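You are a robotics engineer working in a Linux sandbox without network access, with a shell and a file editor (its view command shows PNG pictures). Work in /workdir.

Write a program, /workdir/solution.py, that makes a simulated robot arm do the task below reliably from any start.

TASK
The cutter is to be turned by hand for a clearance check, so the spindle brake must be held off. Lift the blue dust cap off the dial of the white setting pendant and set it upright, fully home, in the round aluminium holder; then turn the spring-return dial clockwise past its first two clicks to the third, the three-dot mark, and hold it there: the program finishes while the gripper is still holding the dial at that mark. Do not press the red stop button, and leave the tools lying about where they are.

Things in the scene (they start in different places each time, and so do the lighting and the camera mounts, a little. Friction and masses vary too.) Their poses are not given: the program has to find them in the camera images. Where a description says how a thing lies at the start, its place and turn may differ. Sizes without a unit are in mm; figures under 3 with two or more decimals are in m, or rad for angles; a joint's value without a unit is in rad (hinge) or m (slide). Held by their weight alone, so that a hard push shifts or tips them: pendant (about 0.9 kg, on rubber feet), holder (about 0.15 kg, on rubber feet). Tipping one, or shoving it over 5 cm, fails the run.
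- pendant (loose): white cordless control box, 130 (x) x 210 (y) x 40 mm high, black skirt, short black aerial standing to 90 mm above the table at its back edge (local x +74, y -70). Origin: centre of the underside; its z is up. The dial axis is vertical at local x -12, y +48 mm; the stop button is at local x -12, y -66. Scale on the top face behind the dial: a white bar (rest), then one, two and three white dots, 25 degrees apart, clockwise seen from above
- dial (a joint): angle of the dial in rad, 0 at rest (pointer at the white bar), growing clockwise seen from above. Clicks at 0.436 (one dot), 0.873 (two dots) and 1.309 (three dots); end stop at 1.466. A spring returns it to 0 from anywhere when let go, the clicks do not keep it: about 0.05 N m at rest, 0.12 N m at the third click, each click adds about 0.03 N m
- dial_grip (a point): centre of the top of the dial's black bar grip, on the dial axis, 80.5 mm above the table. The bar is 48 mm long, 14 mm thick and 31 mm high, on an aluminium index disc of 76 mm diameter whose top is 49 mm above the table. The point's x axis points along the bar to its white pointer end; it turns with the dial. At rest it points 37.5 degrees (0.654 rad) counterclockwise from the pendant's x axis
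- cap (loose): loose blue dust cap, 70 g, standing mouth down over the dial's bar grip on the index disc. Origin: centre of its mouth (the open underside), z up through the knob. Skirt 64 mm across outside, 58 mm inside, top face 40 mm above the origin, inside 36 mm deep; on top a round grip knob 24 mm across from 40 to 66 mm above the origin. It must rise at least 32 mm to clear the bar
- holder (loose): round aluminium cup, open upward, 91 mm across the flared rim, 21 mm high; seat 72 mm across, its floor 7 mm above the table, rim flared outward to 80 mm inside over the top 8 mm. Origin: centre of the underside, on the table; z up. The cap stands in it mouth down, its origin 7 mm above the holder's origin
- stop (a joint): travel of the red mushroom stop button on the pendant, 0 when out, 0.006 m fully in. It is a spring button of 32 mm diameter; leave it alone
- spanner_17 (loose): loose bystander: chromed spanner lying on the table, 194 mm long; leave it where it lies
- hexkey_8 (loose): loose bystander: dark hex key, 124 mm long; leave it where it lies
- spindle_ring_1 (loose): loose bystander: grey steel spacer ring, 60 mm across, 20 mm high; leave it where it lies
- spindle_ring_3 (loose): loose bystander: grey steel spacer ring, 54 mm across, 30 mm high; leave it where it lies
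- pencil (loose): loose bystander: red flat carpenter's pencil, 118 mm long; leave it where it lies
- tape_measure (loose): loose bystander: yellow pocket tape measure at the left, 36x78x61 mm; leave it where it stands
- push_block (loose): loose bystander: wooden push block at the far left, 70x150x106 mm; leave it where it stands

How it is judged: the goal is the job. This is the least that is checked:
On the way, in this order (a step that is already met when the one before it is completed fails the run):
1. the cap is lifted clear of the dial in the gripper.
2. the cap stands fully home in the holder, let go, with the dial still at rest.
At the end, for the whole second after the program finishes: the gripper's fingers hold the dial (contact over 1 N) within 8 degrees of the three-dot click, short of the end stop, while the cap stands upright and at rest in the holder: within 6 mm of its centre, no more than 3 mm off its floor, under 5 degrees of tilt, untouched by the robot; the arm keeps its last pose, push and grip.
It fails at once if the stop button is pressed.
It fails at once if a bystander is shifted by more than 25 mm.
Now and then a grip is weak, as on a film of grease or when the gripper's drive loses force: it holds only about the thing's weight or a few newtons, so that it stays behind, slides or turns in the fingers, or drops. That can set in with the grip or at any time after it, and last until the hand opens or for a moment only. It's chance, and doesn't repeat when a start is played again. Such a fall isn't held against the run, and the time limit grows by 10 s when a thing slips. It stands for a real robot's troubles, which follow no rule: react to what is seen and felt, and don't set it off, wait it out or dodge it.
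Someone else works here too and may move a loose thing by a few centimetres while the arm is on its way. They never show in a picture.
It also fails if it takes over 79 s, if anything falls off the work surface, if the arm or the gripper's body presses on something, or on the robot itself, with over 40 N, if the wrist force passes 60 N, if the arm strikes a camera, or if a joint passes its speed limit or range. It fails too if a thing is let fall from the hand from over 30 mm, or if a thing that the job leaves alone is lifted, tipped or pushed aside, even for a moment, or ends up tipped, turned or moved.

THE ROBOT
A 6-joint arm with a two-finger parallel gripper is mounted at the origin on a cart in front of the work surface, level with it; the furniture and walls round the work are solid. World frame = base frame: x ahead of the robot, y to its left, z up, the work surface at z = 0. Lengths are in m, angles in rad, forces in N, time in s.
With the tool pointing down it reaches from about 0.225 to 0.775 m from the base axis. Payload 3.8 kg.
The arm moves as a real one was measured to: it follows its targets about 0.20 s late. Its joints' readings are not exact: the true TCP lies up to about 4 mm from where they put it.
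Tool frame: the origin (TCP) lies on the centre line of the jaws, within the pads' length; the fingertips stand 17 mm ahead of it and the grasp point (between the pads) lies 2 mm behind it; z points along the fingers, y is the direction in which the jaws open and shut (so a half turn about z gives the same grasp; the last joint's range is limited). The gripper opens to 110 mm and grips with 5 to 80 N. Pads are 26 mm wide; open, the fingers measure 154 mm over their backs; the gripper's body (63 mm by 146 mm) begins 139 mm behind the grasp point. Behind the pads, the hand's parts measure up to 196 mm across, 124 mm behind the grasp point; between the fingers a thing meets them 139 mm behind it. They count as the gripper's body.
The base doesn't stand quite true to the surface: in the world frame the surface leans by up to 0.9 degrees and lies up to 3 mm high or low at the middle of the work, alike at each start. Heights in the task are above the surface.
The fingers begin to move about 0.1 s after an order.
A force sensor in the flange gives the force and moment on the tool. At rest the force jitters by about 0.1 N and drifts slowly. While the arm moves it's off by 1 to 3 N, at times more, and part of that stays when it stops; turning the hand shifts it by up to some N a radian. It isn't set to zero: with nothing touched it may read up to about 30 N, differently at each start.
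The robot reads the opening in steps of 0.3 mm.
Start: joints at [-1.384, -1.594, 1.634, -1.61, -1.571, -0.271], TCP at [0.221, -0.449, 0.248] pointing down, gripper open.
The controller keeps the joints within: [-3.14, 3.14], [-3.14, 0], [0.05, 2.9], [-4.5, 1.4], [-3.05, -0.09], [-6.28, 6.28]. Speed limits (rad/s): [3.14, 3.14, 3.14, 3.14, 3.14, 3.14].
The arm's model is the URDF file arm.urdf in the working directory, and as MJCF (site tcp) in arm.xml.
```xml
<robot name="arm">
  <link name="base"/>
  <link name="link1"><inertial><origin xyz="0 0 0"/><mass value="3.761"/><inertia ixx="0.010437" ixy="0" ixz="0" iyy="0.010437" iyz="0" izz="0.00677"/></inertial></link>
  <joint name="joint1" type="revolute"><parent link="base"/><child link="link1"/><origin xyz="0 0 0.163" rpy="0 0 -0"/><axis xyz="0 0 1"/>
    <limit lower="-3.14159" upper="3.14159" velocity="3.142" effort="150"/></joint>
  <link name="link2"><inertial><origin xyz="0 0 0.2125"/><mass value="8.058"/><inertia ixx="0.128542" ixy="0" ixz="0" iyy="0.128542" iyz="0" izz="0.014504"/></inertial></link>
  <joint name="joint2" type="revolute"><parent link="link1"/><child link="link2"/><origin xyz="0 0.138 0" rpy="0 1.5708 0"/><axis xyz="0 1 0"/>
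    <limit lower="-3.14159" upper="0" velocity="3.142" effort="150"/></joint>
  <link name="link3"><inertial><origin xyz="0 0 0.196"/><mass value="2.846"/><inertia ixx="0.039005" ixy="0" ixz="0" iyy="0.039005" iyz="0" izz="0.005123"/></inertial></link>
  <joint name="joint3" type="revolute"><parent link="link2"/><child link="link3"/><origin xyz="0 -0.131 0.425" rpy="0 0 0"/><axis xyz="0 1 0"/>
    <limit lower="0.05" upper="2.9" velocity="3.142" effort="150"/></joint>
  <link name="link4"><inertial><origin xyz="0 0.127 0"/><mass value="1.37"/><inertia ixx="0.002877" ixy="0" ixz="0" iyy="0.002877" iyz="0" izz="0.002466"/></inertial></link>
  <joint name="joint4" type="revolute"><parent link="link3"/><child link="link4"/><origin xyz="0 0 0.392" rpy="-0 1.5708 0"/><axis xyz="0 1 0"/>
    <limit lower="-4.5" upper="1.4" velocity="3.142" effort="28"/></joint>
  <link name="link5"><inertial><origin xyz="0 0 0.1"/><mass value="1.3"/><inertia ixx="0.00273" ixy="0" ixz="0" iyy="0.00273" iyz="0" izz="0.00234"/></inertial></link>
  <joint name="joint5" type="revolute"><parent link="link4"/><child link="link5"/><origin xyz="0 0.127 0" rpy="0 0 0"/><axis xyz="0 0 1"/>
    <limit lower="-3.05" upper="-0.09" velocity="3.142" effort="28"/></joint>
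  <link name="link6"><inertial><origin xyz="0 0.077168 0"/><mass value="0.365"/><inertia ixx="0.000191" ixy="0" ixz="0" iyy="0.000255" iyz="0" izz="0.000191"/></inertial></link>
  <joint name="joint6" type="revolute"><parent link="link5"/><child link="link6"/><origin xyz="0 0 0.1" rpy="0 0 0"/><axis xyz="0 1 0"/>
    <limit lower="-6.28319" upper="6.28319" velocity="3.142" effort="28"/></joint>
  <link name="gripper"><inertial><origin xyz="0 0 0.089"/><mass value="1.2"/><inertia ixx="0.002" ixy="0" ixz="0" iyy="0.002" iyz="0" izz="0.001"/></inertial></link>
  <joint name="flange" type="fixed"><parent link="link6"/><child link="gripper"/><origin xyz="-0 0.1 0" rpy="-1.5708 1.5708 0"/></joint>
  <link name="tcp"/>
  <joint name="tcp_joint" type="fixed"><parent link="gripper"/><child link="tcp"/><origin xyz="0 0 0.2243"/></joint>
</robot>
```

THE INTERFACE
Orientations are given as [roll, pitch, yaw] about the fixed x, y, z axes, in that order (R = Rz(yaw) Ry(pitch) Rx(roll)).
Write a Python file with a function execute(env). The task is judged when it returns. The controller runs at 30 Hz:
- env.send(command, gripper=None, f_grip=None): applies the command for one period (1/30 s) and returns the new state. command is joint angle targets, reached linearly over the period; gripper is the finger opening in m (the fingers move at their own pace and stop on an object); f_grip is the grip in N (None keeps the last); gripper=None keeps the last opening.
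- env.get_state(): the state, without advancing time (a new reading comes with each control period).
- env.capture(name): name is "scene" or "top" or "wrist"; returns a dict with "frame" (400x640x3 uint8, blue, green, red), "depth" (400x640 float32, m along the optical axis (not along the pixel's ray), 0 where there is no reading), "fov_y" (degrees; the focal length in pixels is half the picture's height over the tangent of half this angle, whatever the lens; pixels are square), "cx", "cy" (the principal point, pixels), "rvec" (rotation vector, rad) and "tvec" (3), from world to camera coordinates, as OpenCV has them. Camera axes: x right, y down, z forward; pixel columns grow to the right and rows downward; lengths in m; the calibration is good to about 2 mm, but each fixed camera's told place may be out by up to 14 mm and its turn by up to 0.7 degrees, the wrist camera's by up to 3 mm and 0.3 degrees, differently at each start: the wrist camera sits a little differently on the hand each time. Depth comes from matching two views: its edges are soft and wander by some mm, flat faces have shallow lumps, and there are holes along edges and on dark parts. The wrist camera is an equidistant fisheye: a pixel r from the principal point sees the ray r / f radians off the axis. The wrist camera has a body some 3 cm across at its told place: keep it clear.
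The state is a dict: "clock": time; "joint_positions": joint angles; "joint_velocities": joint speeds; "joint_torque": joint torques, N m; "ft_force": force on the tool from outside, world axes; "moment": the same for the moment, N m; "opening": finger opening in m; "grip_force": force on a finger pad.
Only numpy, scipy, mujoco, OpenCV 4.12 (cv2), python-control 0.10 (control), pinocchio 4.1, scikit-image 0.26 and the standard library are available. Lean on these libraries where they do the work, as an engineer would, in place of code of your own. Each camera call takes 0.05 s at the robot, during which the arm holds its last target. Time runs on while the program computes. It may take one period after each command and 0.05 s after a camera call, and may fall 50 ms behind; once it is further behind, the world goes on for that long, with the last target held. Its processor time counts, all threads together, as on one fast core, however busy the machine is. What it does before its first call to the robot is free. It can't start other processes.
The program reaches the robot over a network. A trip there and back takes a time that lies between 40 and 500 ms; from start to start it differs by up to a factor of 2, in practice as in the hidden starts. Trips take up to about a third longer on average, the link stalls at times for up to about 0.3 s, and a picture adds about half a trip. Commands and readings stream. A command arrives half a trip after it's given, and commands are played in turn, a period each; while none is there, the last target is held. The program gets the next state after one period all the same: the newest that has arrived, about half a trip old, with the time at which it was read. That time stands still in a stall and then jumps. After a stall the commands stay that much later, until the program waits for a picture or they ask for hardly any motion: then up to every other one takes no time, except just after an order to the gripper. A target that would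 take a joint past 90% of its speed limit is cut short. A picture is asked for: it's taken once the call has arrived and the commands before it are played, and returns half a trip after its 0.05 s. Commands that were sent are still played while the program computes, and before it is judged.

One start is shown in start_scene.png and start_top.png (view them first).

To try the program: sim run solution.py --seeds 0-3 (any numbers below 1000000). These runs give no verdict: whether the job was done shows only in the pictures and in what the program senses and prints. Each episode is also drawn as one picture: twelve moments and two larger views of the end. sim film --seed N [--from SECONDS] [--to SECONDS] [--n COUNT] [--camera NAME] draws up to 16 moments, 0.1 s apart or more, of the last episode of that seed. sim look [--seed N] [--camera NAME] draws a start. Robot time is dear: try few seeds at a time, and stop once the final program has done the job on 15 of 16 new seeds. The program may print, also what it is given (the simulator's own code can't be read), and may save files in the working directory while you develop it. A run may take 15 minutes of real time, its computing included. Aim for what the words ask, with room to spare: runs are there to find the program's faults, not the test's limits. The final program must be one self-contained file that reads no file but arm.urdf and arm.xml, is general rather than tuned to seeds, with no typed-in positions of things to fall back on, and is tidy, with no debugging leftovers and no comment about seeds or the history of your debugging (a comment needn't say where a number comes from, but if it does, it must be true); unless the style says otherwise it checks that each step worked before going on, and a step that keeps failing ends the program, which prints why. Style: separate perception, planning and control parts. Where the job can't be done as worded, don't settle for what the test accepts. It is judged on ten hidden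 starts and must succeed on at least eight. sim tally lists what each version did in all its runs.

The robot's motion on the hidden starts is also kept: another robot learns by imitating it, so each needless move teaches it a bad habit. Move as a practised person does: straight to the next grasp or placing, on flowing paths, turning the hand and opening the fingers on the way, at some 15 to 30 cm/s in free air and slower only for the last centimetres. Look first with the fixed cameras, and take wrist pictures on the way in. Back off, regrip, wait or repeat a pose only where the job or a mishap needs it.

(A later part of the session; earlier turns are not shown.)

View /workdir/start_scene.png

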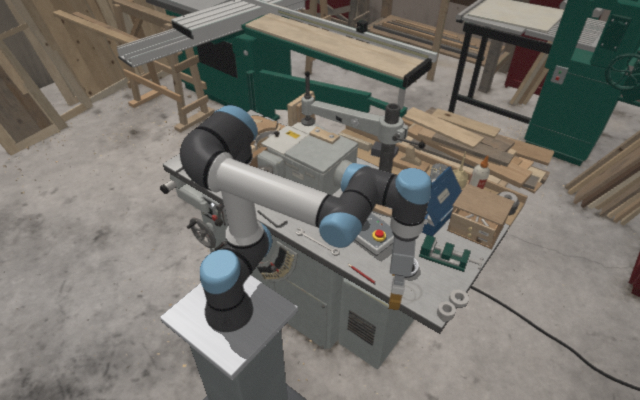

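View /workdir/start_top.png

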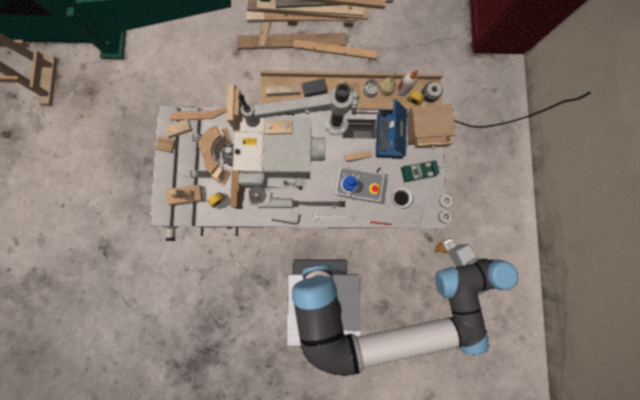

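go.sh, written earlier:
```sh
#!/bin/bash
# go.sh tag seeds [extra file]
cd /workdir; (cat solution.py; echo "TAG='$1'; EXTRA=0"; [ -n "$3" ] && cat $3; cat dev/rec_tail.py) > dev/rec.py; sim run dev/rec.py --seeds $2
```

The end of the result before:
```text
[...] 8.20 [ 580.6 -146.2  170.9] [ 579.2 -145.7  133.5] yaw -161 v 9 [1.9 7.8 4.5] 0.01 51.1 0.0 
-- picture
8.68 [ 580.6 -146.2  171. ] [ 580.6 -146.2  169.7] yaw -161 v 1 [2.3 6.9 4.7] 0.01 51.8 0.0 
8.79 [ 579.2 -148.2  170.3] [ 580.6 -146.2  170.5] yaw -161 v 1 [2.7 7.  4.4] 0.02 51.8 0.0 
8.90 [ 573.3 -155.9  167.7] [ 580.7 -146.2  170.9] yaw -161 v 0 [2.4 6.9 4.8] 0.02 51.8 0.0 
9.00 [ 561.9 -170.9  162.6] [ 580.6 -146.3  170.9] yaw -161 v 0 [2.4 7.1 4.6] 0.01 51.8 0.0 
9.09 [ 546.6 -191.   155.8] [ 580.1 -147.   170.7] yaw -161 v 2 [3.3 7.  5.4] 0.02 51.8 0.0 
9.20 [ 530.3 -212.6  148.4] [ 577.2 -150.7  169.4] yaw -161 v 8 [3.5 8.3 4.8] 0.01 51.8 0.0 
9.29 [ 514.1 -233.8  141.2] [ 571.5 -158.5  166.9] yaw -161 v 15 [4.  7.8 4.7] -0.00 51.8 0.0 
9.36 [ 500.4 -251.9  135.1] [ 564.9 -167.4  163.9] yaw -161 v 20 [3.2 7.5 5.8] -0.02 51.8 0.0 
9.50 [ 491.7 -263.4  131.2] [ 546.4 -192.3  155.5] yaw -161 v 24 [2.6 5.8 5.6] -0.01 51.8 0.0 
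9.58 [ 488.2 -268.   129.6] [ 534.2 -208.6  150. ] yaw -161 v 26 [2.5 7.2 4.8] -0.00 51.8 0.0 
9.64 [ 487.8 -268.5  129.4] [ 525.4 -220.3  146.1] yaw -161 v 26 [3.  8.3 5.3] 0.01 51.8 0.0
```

```bash
cd /workdir; PYTHONPATH=dev python - <<'E'
from ed import *
rep('''            self.cap = Pose(cap.p, self.cap.R)
''','''            self.cap, self.dial = Pose(cap.p, self.cap.R), Dial(cap.p, self.dial.rest)
''')
rep('''        if abs(self.cap.p[2] - DISC_HEIGHT) < 0.015 and self.cap.tilt < np.radians(5):
''','''        if level_distance(self.cap.p, self.dial.p) < 0.06 and abs(self.cap.p[2] - self.dial.p[2]) < 0.012:
            # The cap stands on the dial, so it shows where the pendant is now.
''')
save()
E
cat > /tmp/i5.py <<'E'

def _inject():
    sv, cc, rc = Job.survey, Job.carry_cap, Job.release_cap
    def survey(s): sv(s); s.cap = s.cap.shifted(np.array([0.02, 0.03, 0]))
    def carry(s): s.holder = s.holder + [0.04, 0.02, 0]; return cc(s)
    def release(s):
        r = rc(s); s.dial = Dial(s.dial.p + [0.035, -0.015, 0], s.dial.rest + 0.15); return r
    Job.survey, Job.carry_cap, Job.release_cap = survey, carry, release
_inject()
E
dev/go.sh d9 17 /tmp/i5.py;  python dev/off.py dev/data/run_d9* | sed 's/array//g' | cut -c1-200; cat solution.py | sed -n '395,$p'
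```

View /tmp/w.png

```text
seed 17: ran (18.47 s)
  peaks (forces smoothed over 0.04 s; joint_speed as a share of its limit): {'wrist_N': 8.84, 'joint_speed': 0.32}
  printed:
    17.1 s: the dial is held at the three-dot mark (75.0 degrees)
    dev/data/run_d9_11726.pkl
seed 17 drawn, picture: /workdir/pics/film_24_17.png
1 run
dev/data/run_d9_11726.pkl top [ 536.3 -136.8   49. ] 25.5 [ 477. -423.    0.] mount [ -71.7   21.3 -204.1] [ 0.2 -1.8  0. ]
 0.6 op 110.5 cap (([ 554.5, -148.8,   53. ]), 1.0, ([121.4, 431.6, 195.1])) H [ 493.8 -431.3    5.3] bar None [25.5  nan]
 3.1 op 51.8 cap (([ 555.4, -149.7,   55.3]), 1.1, ([ 19.3, -16.8, 117.5])) H False bar None [24.5 -2.5]
 7.0 op 21.1 cap (([ 533.8, -400.9,  109.7]), 0.9, ([-0.1, -0. , 63. ])) H False bar None [24.5  0. ]
 8.4 op 21.1 cap (([ 488.6, -432.6,  156.9]), 0.6, ([ 0.1, -0.7, 63. ])) H [ 495.  -431.4    6.1] bar None [24.5  0. ]
 10.8 op 51.1 cap (([ 495.4, -431.1,   13.6]), 0.7, ([-0.3, -0.6, 62.4])) H [ 493.7 -431.5    6.1] bar [ 554.6 -149.2   54.6] [25.5  0.5]
 13.1 op 51.8 cap None H False bar [ 555.3 -149.2   55.2] [24.  0.]
 17.1 op 11.9 cap (([ 496.1, -431.3,   13.6]), 0.8, ([-179.9, -225.3,   64.7])) H False bar None [24. 75.]

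def dial_at_rest(view, centre):
    pointer = pointer_heading(view, centre)
    return None if pointer is None else Dial(centre, scale_heading(view, centre, pointer))


def dial_angle(view, dial):
    """How far the dial is turned clockwise from rest, if its index line shows."""
    centre = fit_hub(view, dial.p)
    centre = dial.p if centre is None else centre
    pointer = pointer_heading(view, centre)
    return None if pointer is None else wrap(scale_heading(view, centre, dial.rest) - pointer)


def find_dial(view, expected, within):
    """The uncovered dial at rest, if enough of it shows within some distance of a place."""
    half_width, face = within + 0.05, SCALE_HEIGHT - DISC_HEIGHT
    points = view.around(expected, half_width)
    near_face = points[abs(points[:, 2] - expected[2] - face) < 0.008, 2]
    if len(near_face) < 200:
        return None
    guess, area = best_match(points, np.array([*expected[:2], commonest(near_face) - face]), half_width,
                             [(0, 0, DISC_RADIUS, 1), (0, DISC_RADIUS + 0.002, 0.05, -1),
                              (face, 0, DISC_RADIUS - 0.001, -2),
                              (BAR_HEIGHT - DISC_HEIGHT, 0, BAR_LENGTH / 2, 1)])
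    centre = fit_hub(view, guess) if area > 8e-4 else None
    return None if centre is None else dial_at_rest(view, centre)


def free_spots(view, near):
    """Places on bare table with room for the cap, nearest first."""
    points = thinned(view.around(near, 0.25), 20000)
    offsets = np.mgrid[-8:9, -8:9, 0:1].reshape(3, -1).T * 0.025
    spots = near + offsets[np.argsort(np.linalg.norm(offsets, axis=1))]
    for spot, index in zip(spots, KDTree(points[:, :2]).query_ball_point(spots[:, :2], 0.047)):
        if len(index) < 100:
            continue
        low, level, high = np.percentile(points[index, 2], [0.5, 50, 99.5])
        seen_all_round = level_distance(points[index].mean(axis=0), spot) < 0.007
        if seen_all_round and high - low < 0.007 and abs(level) < 0.015:
            yield np.array([*spot[:2], level])


def is_seated(cap, holder):
    return (level_distance(cap.p, holder) < 0.005 and cap.tilt < np.radians(3.5)
            and abs(cap.p[2] - holder[2] - HOLDER_FLOOR) < 0.0025)


# ------------------------------------------------------------------------------ planning

FREE_SPEED, APPROACH_SPEED, SEATING_SPEED = 0.28, 0.13, 0.05
TURN_SPEED, DIAL_SPEED = 1.3, 1.0
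RAMP = 0.45
OPENING = 0.052
SIDE_ROOM = 0.018          # spare opening round a tipped cap
LOOK_DISTANCE = 0.055
TIP_GAP = 0.006            # fingertips stay this far off the cap's face and the index disc
SEATING_PRESS = 0.0005
CARRY_HEIGHT = 0.105       # of the cap's mouth: above the dial's bar and the aerial
MAX_LEAN = np.radians(35)  # a cap tilted less is picked by its knob, and would settle upright
CROSSING_HEIGHT = 0.12     # of the TCP: the fingertips pass over the same


@dataclass(frozen=True)
class Stroke:
    """A straight shift and a turn, with the speed eased in and out."""
    start: float
    duration: float
    shift: np.ndarray
    turn: np.ndarray

    def progress(self, time):
        ramp = min(RAMP, self.duration / 2)

        def covered(t):
            eased = np.clip(t, 0, ramp)
            return (eased - ramp / np.pi * np.sin(np.pi * eased / ramp)) / 2 + max(t - ramp, 0)

        t, cruise = time - self.start, self.duration - ramp
        return (covered(t) - covered(t - cruise)) / cruise


class Path:
    """Strokes that overlap in time, so that the hand flows from one into the next."""

    def __init__(self, start):
        self.start, self.end, self.strokes, self.duration = start, start, [], 0.0

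    def to(self, goal, speed=FREE_SPEED, overlap=0.0, turn_speed=TURN_SPEED):
        shift, turn = goal.p - self.end.p, (goal.R * self.end.R.inv()).as_rotvec()
        cruise = max(np.linalg.norm(shift) / speed, np.linalg.norm(turn) / turn_speed)
        if cruise > 0.005:
            duration = cruise + min(RAMP, 0.2 + 1.5 * cruise)
            start = max(self.duration - min(overlap, duration), 0.0)
            self.strokes.append(Stroke(start, duration, shift, turn))
            self.end, self.duration = goal, start + duration
        return self

    def at(self, time):
        p, R = self.start.p, self.start.R
        for stroke in self.strokes:
            share = stroke.progress(time)
            p, R = p + share * stroke.shift, Rotation.from_rotvec(share * stroke.turn) * R
        return Pose(p, R)


def pointing_down(position, yaw):
    return Pose(position, Rotation.from_euler("xz", [np.pi, yaw]))


def backed_off(pose, distance=LOOK_DISTANCE):
    return pose.shifted(-distance * pose.axis)


def lift_and_cross(start, goal):
    """Straight up out of whatever is round the fingers or the cap, then over to the goal."""
    height = max(goal.p[2], CROSSING_HEIGHT)
    path = Path(start).to(start.shifted(max(height - start.p[2], 0.0) * UP))
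    return path.to(goal.shifted((height - goal.p[2]) * UP), overlap=0.25).to(goal, overlap=0.4)


def dial_grasp(dial):
    """Pads on the bar's flanks, with the wrist camera over the pointer's end."""
    return pointing_down(dial.p + (TIP_GAP + FINGERTIP) * UP, dial.rest + np.pi)


def survey_pose(place, hand):
    """High enough, and far enough back, that the fingers hide nothing round a place."""
    yaw = heading(hand.R.apply([1, 0, 0]))
    return pointing_down(np.array([*place[:2], 0.22]) + about_z(yaw).apply([0.06, 0, 0]), yaw)


def inside_hand(points, hand, opening, margin):
    """Which points lie in an envelope of the fingers, body, camera and wrist."""
    x, y, z = hand.local(points).T
    finger_back = opening / 2 + np.minimum(0.003 + 0.38 * (FINGERTIP - z), 0.045)
    fingers = (abs(x) < PAD_HALF_WIDTH + margin) & (abs(y) < finger_back + margin)
    body = (z < margin - 0.11) & (abs(x) < 0.035 + margin) & (abs(y) < 0.1 + margin)
    camera = (z < margin - 0.18) & (abs(x + 0.03) < 0.07 + margin) & (abs(y) < 0.06 + margin)
    wrist = (z < -0.2) & (np.hypot(x, y) < 0.07 + margin)
    return (fingers & (z < FINGERTIP + margin / 2)) | body | camera | wrist


def obstacles(view, cap, opening):
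    """What a wrist view shows besides the hand and the cap."""
    points = thinned(view.points[(view.points[:, 2] > -0.01) & (view.points[:, 2] < 0.4)], 15000)
    local = cap.local(points)
    on_cap = ((np.hypot(local[:, 0], local[:, 1]) < CAP_RADIUS + 0.005)
              & (local[:, 2] > -0.003) & (local[:, 2] < CAP_HEIGHT + 0.005))
    return points[~on_cap & ~inside_hand(points, view.hand, opening, 0.02)]


def first_clear(poses, points, arm, opening=OPENING):
    """The first pose that the arm reaches with room round the hand, if need be very little."""
    for margin in (0.006, 0.0):
        for pose in poses:
            if inside_hand(points, pose, opening, margin).sum() < 3 and arm.can_reach(pose):
                return pose
    raise JobError("there is no room for the hand, or the place is out of reach")


def spun(pose, centre):
    """A pose, then the same turned further and further about a vertical axis."""
    turns = [about_z(np.radians(a)) for a in (0, 25, -25, 50, -50, 75, -75, 100, -100)]
    return [Pose(centre + turn.apply(pose.p - centre), turn * pose.R) for turn in turns]


def knob_grasps(cap, yaw):
    """Grasps of the knob along the cap's axis, nearest to a yaw first."""
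    lean = turn_between(UP, cap.axis) if cap.tilt > np.radians(4) else Rotation.identity()
    position = cap.p + (CAP_FACE + TIP_GAP + FINGERTIP) * cap.axis
    return [Pose(position, lean * pose.R) for pose in spun(pointing_down(cap.p, yaw), cap.p)]


def righting_turn(cap):
    """The rotation vector by which one grasp turns a tipped cap: far enough for it to settle
    upright, or else, if it is upside down, onto its side."""
    angle = min(cap.tilt, np.radians(100))
    if cap.tilt - angle > MAX_LEAN:
        angle = cap.tilt - np.pi / 2
    return angle * about_z(heading(cap.axis)).apply([0, -1, 0])


def leaning_grasps(cap, hand, along):
    """Grasps of a tipped cap, some way along its axis, that lean against the righting turn by
    about half of it."""
    downs = [pointing_down(cap.p, heading(cap.axis) + flip).R for flip in (0, np.pi)]
    downs.sort(key=lambda R: (R * hand.R.inv()).magnitude())
    return [Pose(cap.p + along * cap.axis, Rotation.from_rotvec(-share * righting_turn(cap)) * R)
            for share in (0.5, 0.4) for R in downs]


def tipped_grasp(cap, hand, points, arm):
    """A grasp of a tipped cap, and the width it closes on: the skirt, or if that is hemmed in,
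    the knob."""
    skirt = leaning_grasps(cap, hand, 0.03)
    try:
        return first_clear(skirt + [backed_off(grasp, 0.012) for grasp in skirt], points, arm,
                           2 * CAP_RADIUS + SIDE_ROOM), 2 * CAP_RADIUS
    except JobError:
        return first_clear(leaning_grasps(cap, hand, CAP_HEIGHT), points, arm,
                           2 * KNOB_RADIUS + SIDE_ROOM), 2 * KNOB_RADIUS


def righted_poses(hand, cap, spots):
    """Hand poses that put a tipped cap down on one of the spots after the righting turn."""
    turn = Rotation.from_rotvec(righting_turn(cap))
    height = CAP_RADIUS * np.sin(Pose(cap.p, turn * cap.R).tilt) + 0.003
    return [pose for spot in spots for pose in
            spun(Pose(spot + height * UP + turn.apply(hand.p - cap.p), turn * hand.R), spot)]


def seating_pose(hand, cap, holder):
    """The hand's pose that stands the cap, as it is held, on the holder's floor."""
    right = turn_between(cap.axis, UP) if cap.tilt > np.radians(2) else Rotation.identity()
    floor = holder + (HOLDER_FLOOR - SEATING_PRESS) * UP
    return Pose(floor + right.apply(hand.p - cap.p), right * hand.R)


def above_seat(seat):
    return seat.shifted((CARRY_HEIGHT - HOLDER_FLOOR) * UP)


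def path_to_grasp(start, grasp, speed=APPROACH_SPEED):
    """From a look pose to a grasp; a large correction is made before the fingers go in."""
    path = Path(start)
    offset = grasp.inv() * start
    if offset.R.magnitude() > 0.4:
        path = lift_and_cross(start, backed_off(grasp))
    elif np.hypot(*offset.p[:2]) > 0.008 or offset.R.magnitude() > 0.15:
        path.to(backed_off(grasp))
    return path.to(grasp, speed, overlap=0.3)


def path_to_seat(start, seat, speed):
    """Down into the holder, at the given speed from just above its rim."""
    path = Path(start)
    if level_distance(seat.p, start.p) > 0.008:
        path.to(above_seat(seat))
    slow_from = min(0.028, path.end.p[2] - seat.p[2])
    return path.to(seat.shifted(slow_from * UP), overlap=0.3).to(seat, speed, overlap=0.35)


# ------------------------------------------------------------------------------- control

class Arm:
    """Kinematics from the arm's model."""
    LIMITS = np.array([(-3.14, 3.14), (-3.14, 0), (0.05, 2.9), (-4.5, 1.4), (-3.05, -0.09),
                       (-6.28, 6.28)])

    def __init__(self):
        self.model = mujoco.MjModel.from_xml_path("arm.xml")
        self.data = mujoco.MjData(self.model)
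        self.tcp = self.data.site("tcp")
        self.joints = np.zeros(6)

    def forward(self, joints):
        self.data.qpos[:] = joints
        mujoco.mj_kinematics(self.model, self.data)
        return Pose(self.tcp.xpos.copy(), Rotation.from_matrix(self.tcp.xmat.reshape(3, 3)))

    def inverse(self, goal):
        """Joints for a pose, on the branch of the last commanded joints; None if there are none."""
        joints, jacobian = self.joints.copy(), np.zeros((6, 6))
        for _ in range(30):
            pose = self.forward(joints)
            error = np.r_[goal.p - pose.p, (goal.R * pose.R.inv()).as_rotvec()]
            if np.linalg.norm(error) < 1e-5:
                inside = (joints > self.LIMITS[:, 0] + 0.05) & (joints < self.LIMITS[:, 1] - 0.05)
                return joints if inside.all() else None
            mujoco.mj_comPos(self.model, self.data)
            mujoco.mj_jacSite(self.model, self.data, jacobian[:3], jacobian[3:], self.tcp.id)
            step = np.linalg.lstsq(jacobian, error, rcond=1e-4)[0]
            joints += step / max(1.0, abs(step).max() / 0.4)
        return None

    def can_reach(self, pose):
        return self.inverse(pose) is not None


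class Robot:
    """Plays paths, works the fingers and watches the senses."""
    BUMP_FORCE = 12.0
    RECOIL_SPEED = 0.4
    LAG = 0.25

    def __init__(self, env, arm):
        self.env, self.arm = env, arm
        self.state = env.get_state()
        arm.joints = np.array(self.state["joint_positions"], float)
        self.target = arm.forward(arm.joints)
        self.order = (None, None)
        self.grip = 0.0

    @property
    def measured(self):
        return self.arm.forward(self.state["joint_positions"])

    def step(self, pose):
        joints = self.arm.inverse(pose)
        if joints is None:
            raise JobError("the path leaves the arm's reach")
        self.state = self.env.send(joints, *self.order)
        self.arm.joints, self.target, self.order = joints, pose, (None, None)

    def wait(self, duration, until=lambda: False):
        """Hold the target; returns whether the condition came true in time."""
        for _ in range(round(duration / PERIOD)):
            self.step(self.target)
            if until():
                return True
        return False

    def follow(self, path, trouble=lambda: False):
        """Play a path. On trouble, ease to a stop along it and return False."""
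        time, pace, troubled = 0.0, 1.0, False
        while time < path.duration and pace > 0:
            time += pace * PERIOD
            self.step(path.at(time))
            troubled = troubled or trouble()
            pace -= PERIOD / 0.25 if troubled else 0
        return not troubled

    def approach(self, path, settle, trouble=lambda: False):
        """Play a path towards contact. On a bump or trouble, recoil at once and return False."""
        free = self.state["ft_force"]
        for time in np.arange(PERIOD, path.duration + settle + PERIOD, PERIOD):
            self.step(path.at(time))
            if trouble() or np.linalg.norm(self.state["ft_force"] - free) > self.BUMP_FORCE:
                start, clear = self.target, backed_off(self.measured, 0.005)
                periods = int(np.linalg.norm(clear.p - start.p) / (self.RECOIL_SPEED * PERIOD)) + 1
                for k in range(periods):
                    self.step(start.shifted((k + 1) / periods * (clear.p - start.p)))
                return False
        return True

    def open(self, opening=OPENING):
        """The fingers open while the arm does whatever comes next."""
        self.order = (opening, None)

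    def close_on(self, width, force):
        """Close the fingers; returns whether they firmly hold something of that width."""
        self.order, self.grip = (0.0, force), force
        return self.wait(1.0, until=lambda: self.holds(width))

    def holds(self, width):
        # The soft pads sink in, so the opening reads a few mm less than the width.
        return (-0.007 < self.state["opening"] - width < 0.002
                and self.state["grip_force"] > 0.7 * self.grip)

    def is_empty(self):
        """Whether the closed fingers have lost what they held."""
        return self.state["opening"] < 0.014

    def picture(self, camera):
        picture = self.env.capture(camera)
        self.state = self.env.get_state()
        return picture


# ------------------------------------------------------------------------------- the job

class Job:
    """The steps in order. A grasp, carry, seat, release or turn returns what went wrong, or None."""
    TRIES = 5
    CAP_GRIP, DIAL_GRIP = 25.0, 40.0
    SEARCH = 0.08              # how far from its last known place a thing is looked for
    DIAL_TOLERANCE = np.radians(3)

    def __init__(self, env):
        self.arm = Arm()
        self.robot = Robot(env, self.arm)
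        self.camera = self.cap = self.cap_view = self.holder = self.dial = None
        self.scene = np.empty((0, 3))

    def run(self):
        self.survey()
        self.retry("stand the cap in the holder", self.move_cap)
        self.robot.follow(lift_and_cross(self.robot.target, backed_off(dial_grasp(self.dial))))
        self.retry("hold the dial at the three-dot mark", self.set_dial)

    def retry(self, purpose, attempt):
        if not any(attempt() for _ in range(self.TRIES)):
            raise JobError(f"could not {purpose} in {self.TRIES} tries")

    def report(self, message):
        print(f"{self.robot.state['clock']:.1f} s: {message}")

    def look(self):
        return self.camera.view(self.robot.picture("wrist"))

    def look_around(self, place):
        robot = self.robot
        robot.follow(lift_and_cross(robot.target, survey_pose(place, robot.target)))
        return self.look()

    def survey(self):
        """Find the things from above, and place them more exactly with the wrist camera."""
        for name in ("top", "top", "scene"):
            picture = self.robot.picture(name)
            view = View(picture, told_camera_pose(picture))
            self.dial = self.dial or spot_pendant(view)
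            self.holder = spot_holder(view) if self.holder is None else self.holder
            if self.dial is not None and self.holder is not None:
                break
        else:
            raise JobError("the fixed cameras do not show both the capped pendant and the holder")
        picture = self.robot.picture("wrist")
        self.camera = WristCamera(picture, self.robot.target, self.robot.state["opening"])
        view = self.camera.view(picture)
        self.cap = Pose(self.dial.p, Rotation.identity())
        cap = find_cap(view, self.cap, self.SEARCH)
        if cap is not None and cap.tilt < np.radians(10):
            self.cap, self.dial = Pose(cap.p, self.cap.R), Dial(cap.p, self.dial.rest)
        self.update_scene(view)
        self.update_holder(view)

    def update_holder(self, view):
        holder = find_holder(view, self.holder, self.SEARCH)
        if holder is not None:
            self.holder = holder
        return holder is not None

    def update_cap(self, view, within):
        cap = find_cap(view, self.cap, within)
        if cap is not None:
            self.cap, self.cap_view = cap, view
            self.update_scene(view)
        return cap is not None

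    def update_scene(self, view):
        """Low things are taken from the newest view; tall ones are also remembered."""
        tall = self.scene[self.scene[:, 2] > 0.07]
        self.scene = np.r_[thinned(tall, 15000), obstacles(view, self.cap, self.robot.state["opening"])]

    def search_cap(self):
        """Open the hand and find the cap again, wherever it has got to."""
        robot = self.robot
        robot.open(max(OPENING, robot.state["opening"] + 0.01))
        if robot.target.axis[2] < -0.99:
            above = np.array([*self.cap.p[:2], CARRY_HEIGHT + CAP_HEIGHT])
            robot.follow(lift_and_cross(robot.target, Pose(above, robot.target.R)))
            if self.update_cap(self.look(), np.inf) and self.cap.tilt < MAX_LEAN:
                return
        if self.update_cap(self.look_around(self.cap.p), np.inf):
            return
        for name in ("top", "scene"):
            picture = robot.picture(name)
            for cluster in cap_clusters(View(picture, told_camera_pose(picture)), 30, strict=True):
                if self.update_cap(self.look_around(cluster.mean(axis=0)), np.inf):
                    return
        for place in (self.dial.p, self.holder):
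            if self.update_cap(self.look_around(place), np.inf):
                return
        raise JobError("the cap is nowhere to be seen")

    def move_cap(self):
        if self.cap.tilt > MAX_LEAN:
            self.report(self.right_cap() or "the tipped cap has been turned")
        else:
            problem = self.grasp_cap() or self.carry_cap() or self.seat_cap() or self.release_cap()
            if not problem:
                return True
            self.report(problem)
        self.search_cap()
        return is_seated(self.cap, self.holder)

    def right_cap(self):
        """Take a tipped cap, turn it and put it down on bare table."""
        robot = self.robot
        spots, seen_from_above = list(islice(free_spots(self.cap_view, self.cap.p), 12)), self.scene
        grasp, width = tipped_grasp(self.cap, robot.target, self.scene, self.arm)
        robot.open(width + SIDE_ROOM)
        robot.follow(lift_and_cross(robot.target, backed_off(grasp)))
        if not self.update_cap(self.look(), self.SEARCH) or self.cap.tilt < MAX_LEAN:
            return "the cap is not where it was"
        scene = np.r_[seen_from_above, self.scene]
        grasp, width = tipped_grasp(self.cap, robot.target, scene, self.arm)
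        place = first_clear(righted_poses(grasp, self.cap, spots), scene, self.arm, width + SIDE_ROOM)
        robot.open(width + SIDE_ROOM)
        if not robot.approach(path_to_grasp(robot.target, grasp, SEATING_SPEED), settle=0.1):
            return "the fingers bumped into something on the way to the cap"
        if not robot.close_on(width, self.CAP_GRIP):
            return "no firm grip on the tipped cap"
        if problem := self.carry(lift_and_cross(grasp, place.shifted(0.025 * UP))):
            return problem
        self.cap = place * (robot.target.inv() * self.cap)
        robot.approach(Path(robot.target).to(place, SEATING_SPEED / 2), robot.LAG)
        robot.open(width + SIDE_ROOM)
        robot.wait(0.3)
        robot.follow(Path(robot.target).to(backed_off(robot.target, 0.08)))
        return None

    def knob_grasp(self):
        return first_clear(knob_grasps(self.cap, self.dial.rest + np.pi), self.scene, self.arm)

    def grasp_cap(self):
        robot = self.robot
        robot.open()
        robot.follow(lift_and_cross(robot.target, backed_off(self.knob_grasp())))
        view = self.look()
        if not self.update_cap(view, self.SEARCH) or self.cap.tilt > MAX_LEAN:
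            return "the cap is not where it was"
        if level_distance(self.cap.p, self.dial.p) < 0.06 and abs(self.cap.p[2] - self.dial.p[2]) < 0.012:
            # The cap stands on the dial, so it shows where the pendant is now.
            self.dial = dial_at_rest(view, self.cap.p) or Dial(self.cap.p, self.dial.rest)
        self.update_holder(view)
        if not robot.approach(path_to_grasp(robot.target, self.knob_grasp()), settle=0.1):
            return "the fingers bumped into something on the way to the cap"
        if not robot.close_on(2 * KNOB_RADIUS, self.CAP_GRIP):
            return "no firm grip on the cap's knob"
        return None

    def carry_cap(self):
        robot = self.robot
        seat = first_clear(spun(seating_pose(robot.target, self.cap, self.holder), self.holder),
                           self.scene, self.arm)
        return self.carry(lift_and_cross(robot.target, above_seat(seat)))

    def carry(self, path):
        """Follow a path with the cap, keeping track of where it was last felt."""
        robot = self.robot
        in_hand = robot.target.inv() * self.cap

        def lost():
            if not robot.is_empty():
                self.cap = robot.measured * in_hand
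            return robot.is_empty()

        if not robot.follow(path, trouble=lost):
            return "the cap slipped out of the fingers"
        self.cap = robot.target * in_hand
        return None

    def seat_cap(self):
        robot = self.robot
        in_hand = robot.target.inv() * self.cap

        def weak():
            return not robot.holds(2 * KNOB_RADIUS)

        for _ in range(self.TRIES):
            view = self.look()
            seen = self.update_holder(view)
            if not (seen or robot.is_empty()):
                view = self.look_around(self.holder)
                seen = self.update_holder(view)
            if robot.is_empty():
                return "the cap slipped out of the fingers"
            if not seen:
                self.report("the holder cannot be made out")
                continue
            self.cap = view.hand * in_hand
            self.update_cap(view, 0.04)
            in_hand = view.hand.inv() * self.cap
            seat = seating_pose(view.hand, self.cap, self.holder)
            self.cap = seat * in_hand
            # Fingers that lose the cap shut above its knob, so a weak grip calls for a slow descent.
            firm = not weak()
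            path = path_to_seat(robot.target, seat, SEATING_SPEED if firm else SEATING_SPEED / 2)
            if robot.approach(path, robot.LAG, trouble=weak if firm else robot.is_empty):
                return None
            if robot.is_empty():
                return "the cap slipped out of the fingers"
            if robot.measured.p[2] - seat.p[2] < 0.005:
                return None
            if firm and weak():
                self.report("the grip on the cap has weakened")
            else:
                self.report("the cap met something above the holder's floor")
                robot.follow(Path(robot.target).to(above_seat(seat)))
        raise JobError("the cap does not go into the holder")

    def release_cap(self):
        self.robot.open()
        self.robot.wait(0.15)
        view = self.look()
        self.update_holder(view)
        if self.update_cap(view, self.SEARCH) and is_seated(self.cap, self.holder):
            return None
        return "the cap is not home in the holder"

    def set_dial(self):
        problem = self.grasp_dial() or self.turn_dial()
        if problem:
            self.report(problem)
            self.robot.open()
            self.robot.wait(0.2)
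        return not problem

    def grasp_dial(self):
        robot = self.robot
        dial = (find_dial(self.look(), self.dial.p, self.SEARCH)
                or find_dial(self.look_around(self.dial.p), self.dial.p, 2 * self.SEARCH))
        if dial is None:
            return "the dial cannot be made out"
        self.dial = dial
        if not robot.approach(path_to_grasp(robot.target, dial_grasp(dial)), settle=0.1):
            robot.follow(Path(robot.target).to(backed_off(dial_grasp(dial))))
            return "the fingers bumped into something on the way to the dial"
        if not robot.close_on(BAR_THICKNESS, self.DIAL_GRIP):
            return "no firm grip on the dial's bar"
        return None

    def turn_dial(self):
        robot = self.robot
        at_rest, missing = robot.target, DIAL_GOAL
        problem = "the dial does not follow the hand"
        for _ in range(self.TRIES):
            goal = Pose(robot.target.p, about_z(-missing) * robot.target.R)
            held = robot.follow(Path(robot.target).to(goal, turn_speed=DIAL_SPEED),
                                trouble=lambda: not robot.holds(BAR_THICKNESS))
            if held:
                robot.wait(robot.LAG)
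                view = self.look()
            if not (held and robot.holds(BAR_THICKNESS)):
                problem = "the grip on the dial gave way"
                break
            angle = dial_angle(view, self.dial)
            if angle is None:
                # The bar lies flat between the pads, so it has turned as far as the hand.
                angle = (view.hand.R * at_rest.R.inv()).magnitude()
            missing = DIAL_GOAL - angle
            if abs(missing) < self.DIAL_TOLERANCE:
                self.report(f"the dial is held at the three-dot mark ({np.degrees(angle):.1f} degrees)")
                return None
            if abs(missing) > CLICK / 2:
                break
        robot.follow(Path(robot.target).to(at_rest, turn_speed=DIAL_SPEED))
        return problem


def execute(env):
    try:
        Job(env).run()
    except JobError as error:
        print(f"stopped: {error}")
```

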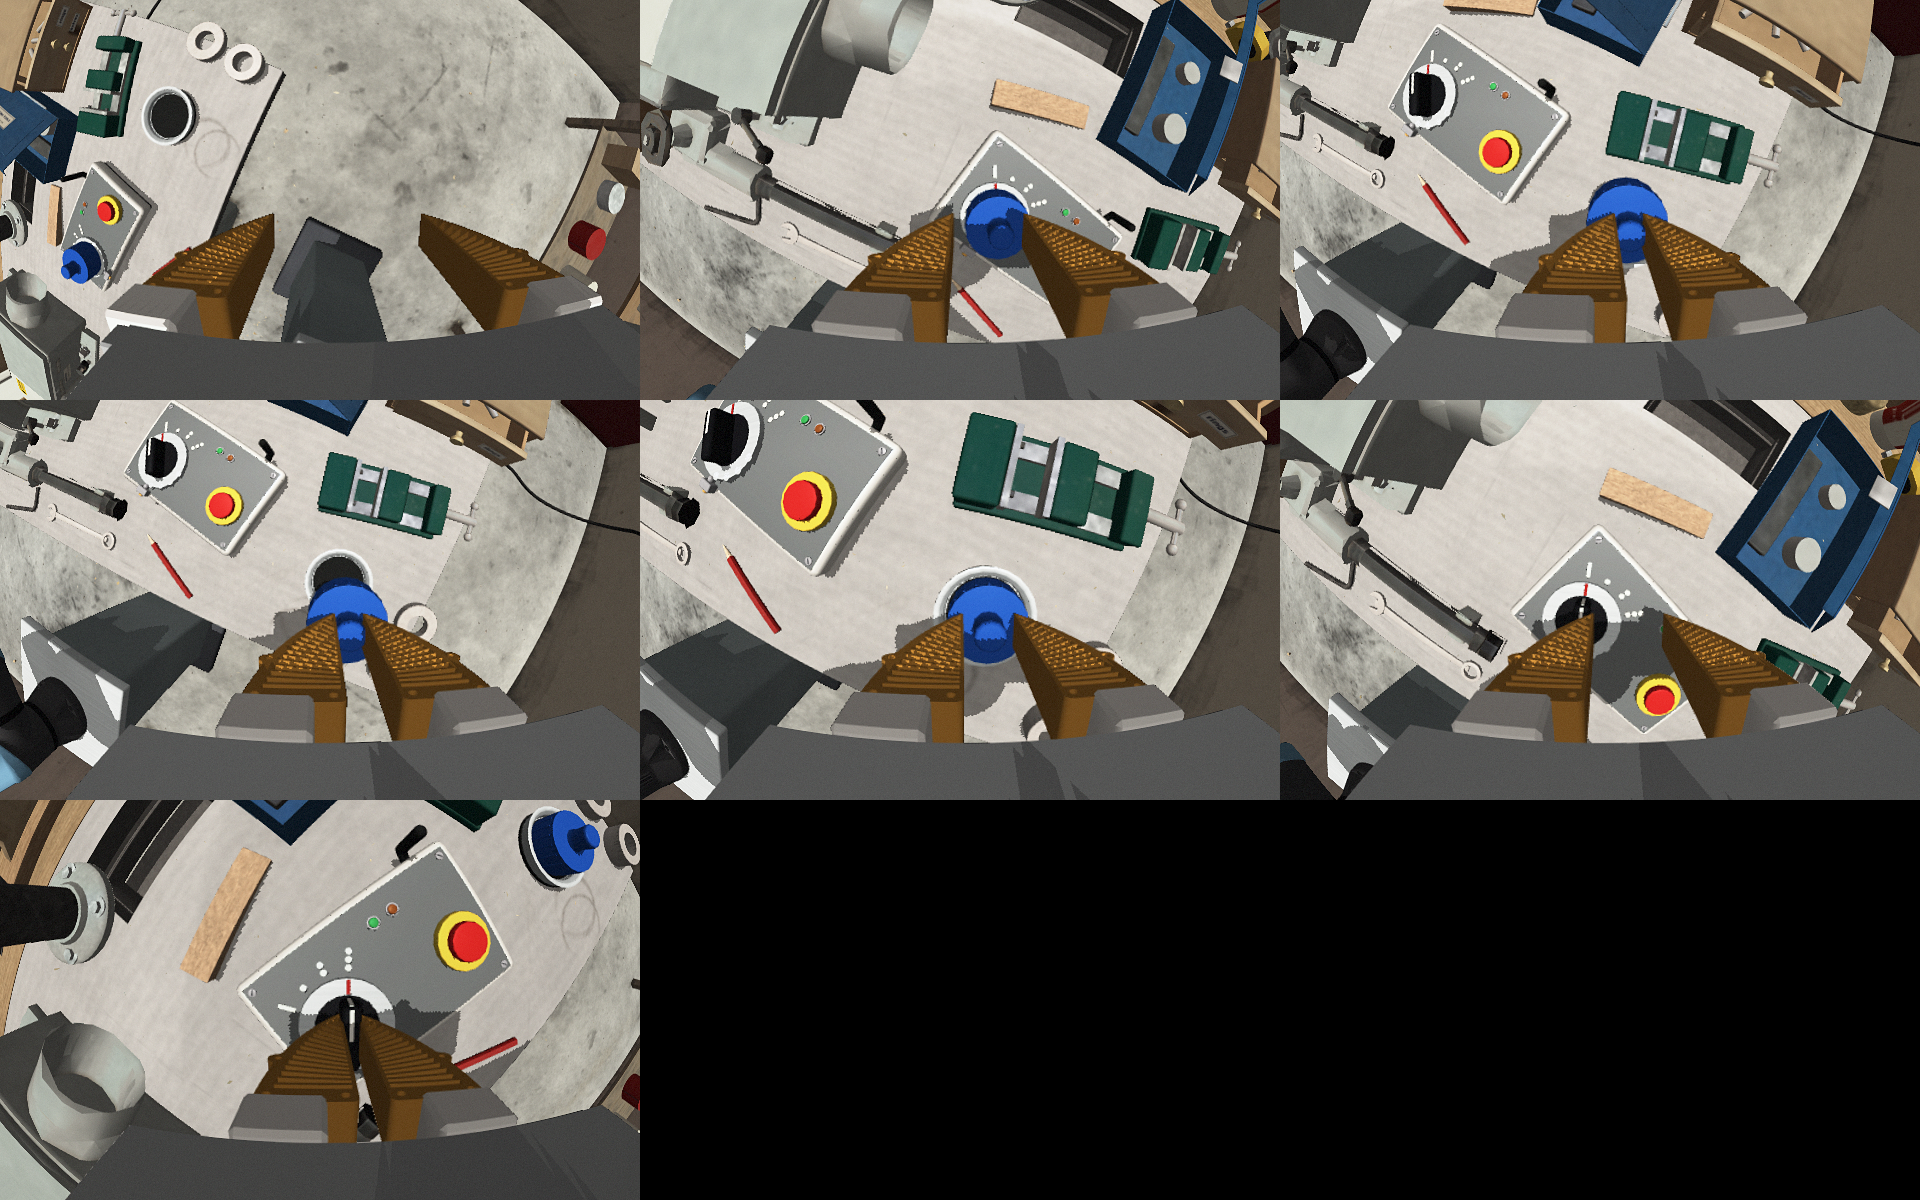

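```bash
cd /workdir; PYTHONPATH=dev python - <<'E'
from ed import *
rep('''        return self.wait(1.0, until=lambda: self.holds(width))
''','''        self.wait(1.5, until=lambda: self.state["opening"] < width + 0.002)
        return self.holds(width) or self.wait(0.4, until=lambda: self.holds(width))
''')
rep('''        tall = self.scene[self.scene[:, 2] > 0.07]
        self.scene = np.r_[thinned(tall, 15000), obstacles(view, self.cap, self.robot.state["opening"])]
''','''        seen = obstacles(view, self.cap, self.robot.state["opening"])
        self.scene = np.r_[thinned(tall(self.scene), 15000), seen]
''')
rep("Low things are taken from the newest view; tall ones are also remembered.","Low things may move, so only tall ones are remembered from earlier views.")
rep('''        self.update_scene(view)
        self.update_holder(view)
''','''        self.scene = tall(obstacles(view, self.cap, self.robot.state["opening"]))
        self.update_holder(view)
''')
rep('''def first_clear(''','''def tall(points):
    """The points higher than the cap stands on the dial."""
    return points[points[:, 2] > DISC_HEIGHT + CAP_HEIGHT + 0.02]


def first_clear(''')
rep("class Job:\n    \"\"\"The steps in order. A grasp, carry, seat, release or turn returns what went wrong, or None.\"\"\"","class Job:\n    \"\"\"The steps in order. Each grasp, carry, release or turn returns what went wrong, or None.\"\"\"")
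rep("SEATING_PRESS = 0.0005\n","SEATING_PRESS = 0.0005     # the cap is aimed this far below the holder's floor\n")
rep("RAMP = 0.45\n","RAMP = 0.45                # s to speed up or slow down\n")
rep("    LAG = 0.25\n","    LAG = 0.25                 # s for the arm to catch up with its last target\n")
save()
E
python -c "import ast,sys;ast.parse(open('solution.py').read())"; awk 'length>105' solution.py; sim run solution.py --seeds 100-107
```

```text
        if level_distance(self.cap.p, self.dial.p) < 0.06 and abs(self.cap.p[2] - self.dial.p[2]) < 0.012:
seed 100: ran (17.65 s, 0.05 s of it while the program computed)
  peaks (forces smoothed over 0.04 s; joint_speed as a share of its limit): {'wrist_N': 11.27, 'joint_speed': 0.32}
  printed:
    16.2 s: the dial is held at the three-dot mark (74.5 degrees)
seed 101: ran (16.63 s)
  peaks (forces smoothed over 0.04 s; joint_speed as a share of its limit): {'wrist_N': 13.17, 'joint_speed': 0.32}
  printed:
    15.2 s: the dial is held at the three-dot mark (75.0 degrees)
seed 102: ran (18.23 s, 0.06 s of it while the program computed)
  peaks (forces smoothed over 0.04 s; joint_speed as a share of its limit): {'wrist_N': 12.35, 'joint_speed': 0.32}; upsets: ['holder was moved 26 mm at 1.7 s']
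  printed:
    16.8 s: the dial is held at the three-dot mark (74.5 degrees)
seed 103: ran (16.9 s, 0.11 s of it while the program computed)
  peaks (forces smoothed over 0.04 s; joint_speed as a share of its limit): {'wrist_N': 8.88, 'joint_speed': 0.32}; upsets: ['holder was moved 18 mm at 2.0 s']
  printed:
    15.5 s: the dial is held at the three-dot mark (74.5 degrees)
seed 104: ran (14.86 s)
  peaks (forces smoothed over 0.04 s; joint_speed as a share of its limit): {'wrist_N': 6.52, 'joint_speed': 0.32}
  printed:
    13.5 s: the dial is held at the three-dot mark (75.5 degrees)
seed 105: ran (16.82 s, 0.05 s of it while the program computed)
  peaks (forces smoothed over 0.04 s; joint_speed as a share of its limit): {'wrist_N': 5.23, 'joint_speed': 0.32}; upsets: ['holder was moved 29 mm at 6.4 s']
  printed:
    15.4 s: the dial is held at the three-dot mark (74.5 degrees)
seed 106: ran (17.64 s)
  peaks (forces smoothed over 0.04 s; joint_speed as a share of its limit): {'wrist_N': 7.1, 'joint_speed': 0.32}
  printed:
    16.2 s: the dial is held at the three-dot mark (75.0 degrees)
seed 107: ran (17.26 s, 0.12 s of it while the program computed)
  peaks (forces smoothed over 0.04 s; joint_speed as a share of its limit): {'wrist_N': 7.49, 'joint_speed': 0.31}
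  printed:
    15.8 s: the dial is held at the three-dot mark (74.0 degrees)
seed 100 drawn, picture: /workdir/pics/film_32_100.png
seed 101 drawn, picture: /workdir/pics/film_32_101.png
seed 102 drawn, picture: /workdir/pics/film_32_102.png
seed 103 drawn, picture: /workdir/pics/film_32_103.png
seed 104 drawn, picture: /workdir/pics/film_32_104.png
seed 105 drawn, picture: /workdir/pics/film_32_105.png
seed 106 drawn, picture: /workdir/pics/film_32_106.png
seed 107 drawn, picture: /workdir/pics/film_32_107.png
8 run
```

```bash
cd /workdir; sim run solution.py --seeds 108-115; python - <<'E'
import cv2,glob,numpy as np
L=[]
for s in range(100,116):
    f=sorted(glob.glob(f'pics/film_*_{s}.png'))[-1];a=cv2.imread(f)
    w=a[675:,:600][60:340,140:600];t=a[675:,600:][130:290,280:480]
    im=np.hstack([cv2.resize(w,(345,210),interpolation=cv2.INTER_AREA),cv2.resize(t,(262,210),interpolation=cv2.INTER_CUBIC)]);cv2.putText(im,str(s),(3,20),0,.7,(0,255,255),2);L.append(im)
L+= [L[0]*0]*2
cv2.imwrite('/tmp/a.png',np.vstack([np.hstack(L[i:i+3]) for i in range(0,18,3)]))
E
```

View /tmp/a.png

```text
seed 108: ran (19.87 s, 0.06 s of it while the program computed)
  peaks (forces smoothed over 0.04 s; joint_speed as a share of its limit): {'wrist_N': 7.35, 'joint_speed': 0.32}; upsets: ['holder was moved 27 mm at 6.8 s']
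  printed:
    18.5 s: the dial is held at the three-dot mark (74.5 degrees)
seed 109: ran (17.1 s, 0.06 s of it while the program computed)
  peaks (forces smoothed over 0.04 s; joint_speed as a share of its limit): {'wrist_N': 4.67, 'joint_speed': 0.32}
  printed:
    15.6 s: the dial is held at the three-dot mark (74.5 degrees)
seed 110: ran (17.43 s, 0.06 s of it while the program computed)
  peaks (forces smoothed over 0.04 s; joint_speed as a share of its limit): {'wrist_N': 8.03, 'joint_speed': 0.32}
  printed:
    16.0 s: the dial is held at the three-dot mark (75.0 degrees)
seed 111: ran (16.71 s)
  peaks (forces smoothed over 0.04 s; joint_speed as a share of its limit): {'wrist_N': 3.08, 'joint_speed': 0.32}
  printed:
    15.3 s: the dial is held at the three-dot mark (74.5 degrees)
seed 112: ran (15.27 s, 0.1 s of it while the program computed)
  peaks (forces smoothed over 0.04 s; joint_speed as a share of its limit): {'wrist_N': 6.46, 'joint_speed': 0.32}
  printed:
    13.9 s: the dial is held at the three-dot mark (74.0 degrees)
seed 113: ran (17.28 s, 0.1 s of it while the program computed)
  peaks (forces smoothed over 0.04 s; joint_speed as a share of its limit): {'wrist_N': 5.31, 'joint_speed': 0.32}
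  printed:
    15.8 s: the dial is held at the three-dot mark (74.5 degrees)
seed 114: ran (16.91 s)
  peaks (forces smoothed over 0.04 s; joint_speed as a share of its limit): {'wrist_N': 10.68, 'joint_speed': 0.32}
  printed:
    15.5 s: the dial is held at the three-dot mark (75.0 degrees)
seed 115: ran (16.93 s, 0.12 s of it while the program computed)
  peaks (forces smoothed over 0.04 s; joint_speed as a share of its limit): {'wrist_N': 2.6, 'joint_speed': 0.32}
  printed:
    15.5 s: the dial is held at the three-dot mark (74.0 degrees)
seed 108 drawn, picture: /workdir/pics/film_40_108.png
seed 109 drawn, picture: /workdir/pics/film_40_109.png
seed 110 drawn, picture: /workdir/pics/film_40_110.png
seed 111 drawn, picture: /workdir/pics/film_40_111.png
seed 112 drawn, picture: /workdir/pics/film_40_112.png
seed 113 drawn, picture: /workdir/pics/film_40_113.png
seed 114 drawn, picture: /workdir/pics/film_40_114.png
seed 115 drawn, picture: /workdir/pics/film_40_115.png
8 run
```

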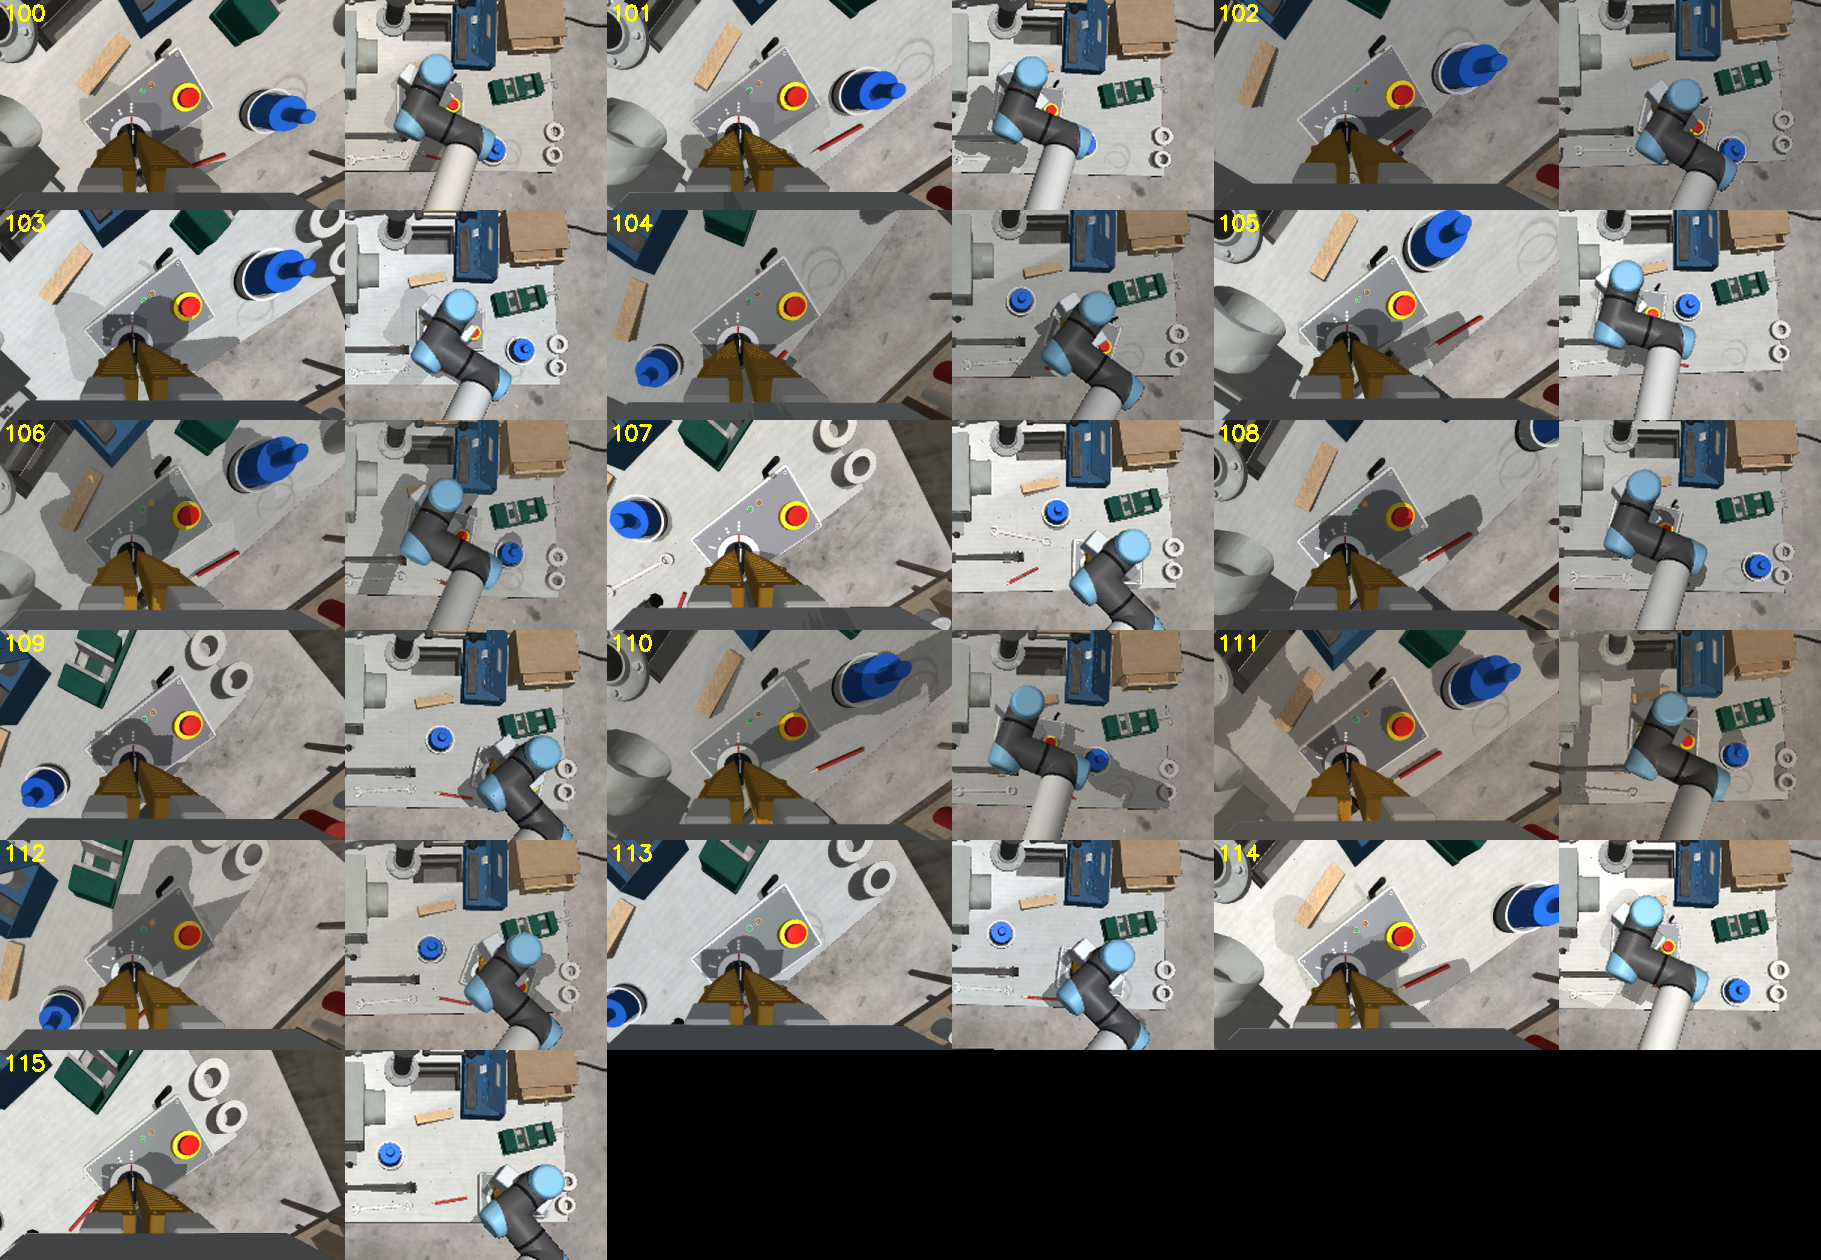

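```bash
cd /workdir; sim tally; rm -rf dev/data __pycache__ dev/__pycache__; grep -n -i "seed\|debug\|pickle\|open(\"" solution.py; wc -l solution.py
```

```text
versions 1-3: 4 runs
version 4, dev/rec.py: 3 runs, on seeds 3-5; peak wrist force 5 N, highest fall 0 mm, largest shift of a thing to be left alone 0 mm
version 5, dev/rec.py: 8 runs, on seeds 10-17; peak wrist force 13 N, highest fall 0 mm, largest shift of a thing to be left alone 0 mm
version 6, dev/rec.py: 1 runs, on seeds 14; peak wrist force 61 N, highest fall 44 mm, largest shift of a thing to be left alone 0 mm
version 7, dev/rec.py: 1 runs, on seeds 10; peak wrist force 6 N, highest fall 0 mm, largest shift of a thing to be left alone 0 mm
version 8, dev/rec.py: 1 runs, on seeds 14; peak wrist force 2 N, highest fall 44 mm, largest shift of a thing to be left alone 0 mm
version 9, dev/rec.py: 1 runs, on seeds 14; peak wrist force 14 N, highest fall 0 mm, largest shift of a thing to be left alone 0 mm
version 10, dev/rec.py: 1 runs, on seeds 11; peak wrist force 2 N, highest fall 42 mm, largest shift of a thing to be left alone 0 mm
version 11, dev/rec.py: 1 runs, on seeds 14; peak wrist force 21 N, highest fall 44 mm, largest shift of a thing to be left alone 0 mm
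version 12, dev/rec.py: 1 runs, on seeds 11; peak wrist force 6 N, highest fall 9 mm, largest shift of a thing to be left alone 0 mm
version 13, dev/rec.py: 1 runs, on seeds 10; peak wrist force 15 N, highest fall 24 mm, largest shift of a thing to be left alone 0 mm
version 14, dev/rec.py: 1 runs, on seeds 17; peak wrist force 9 N, highest fall 0 mm, largest shift of a thing to be left alone 0 mm
version 15, solution.py as it stands: 16 runs, on seeds 100-115; peak wrist force 13 N, highest fall 0 mm, largest shift of a thing to be left alone 0 mm
1037 solution.py
```

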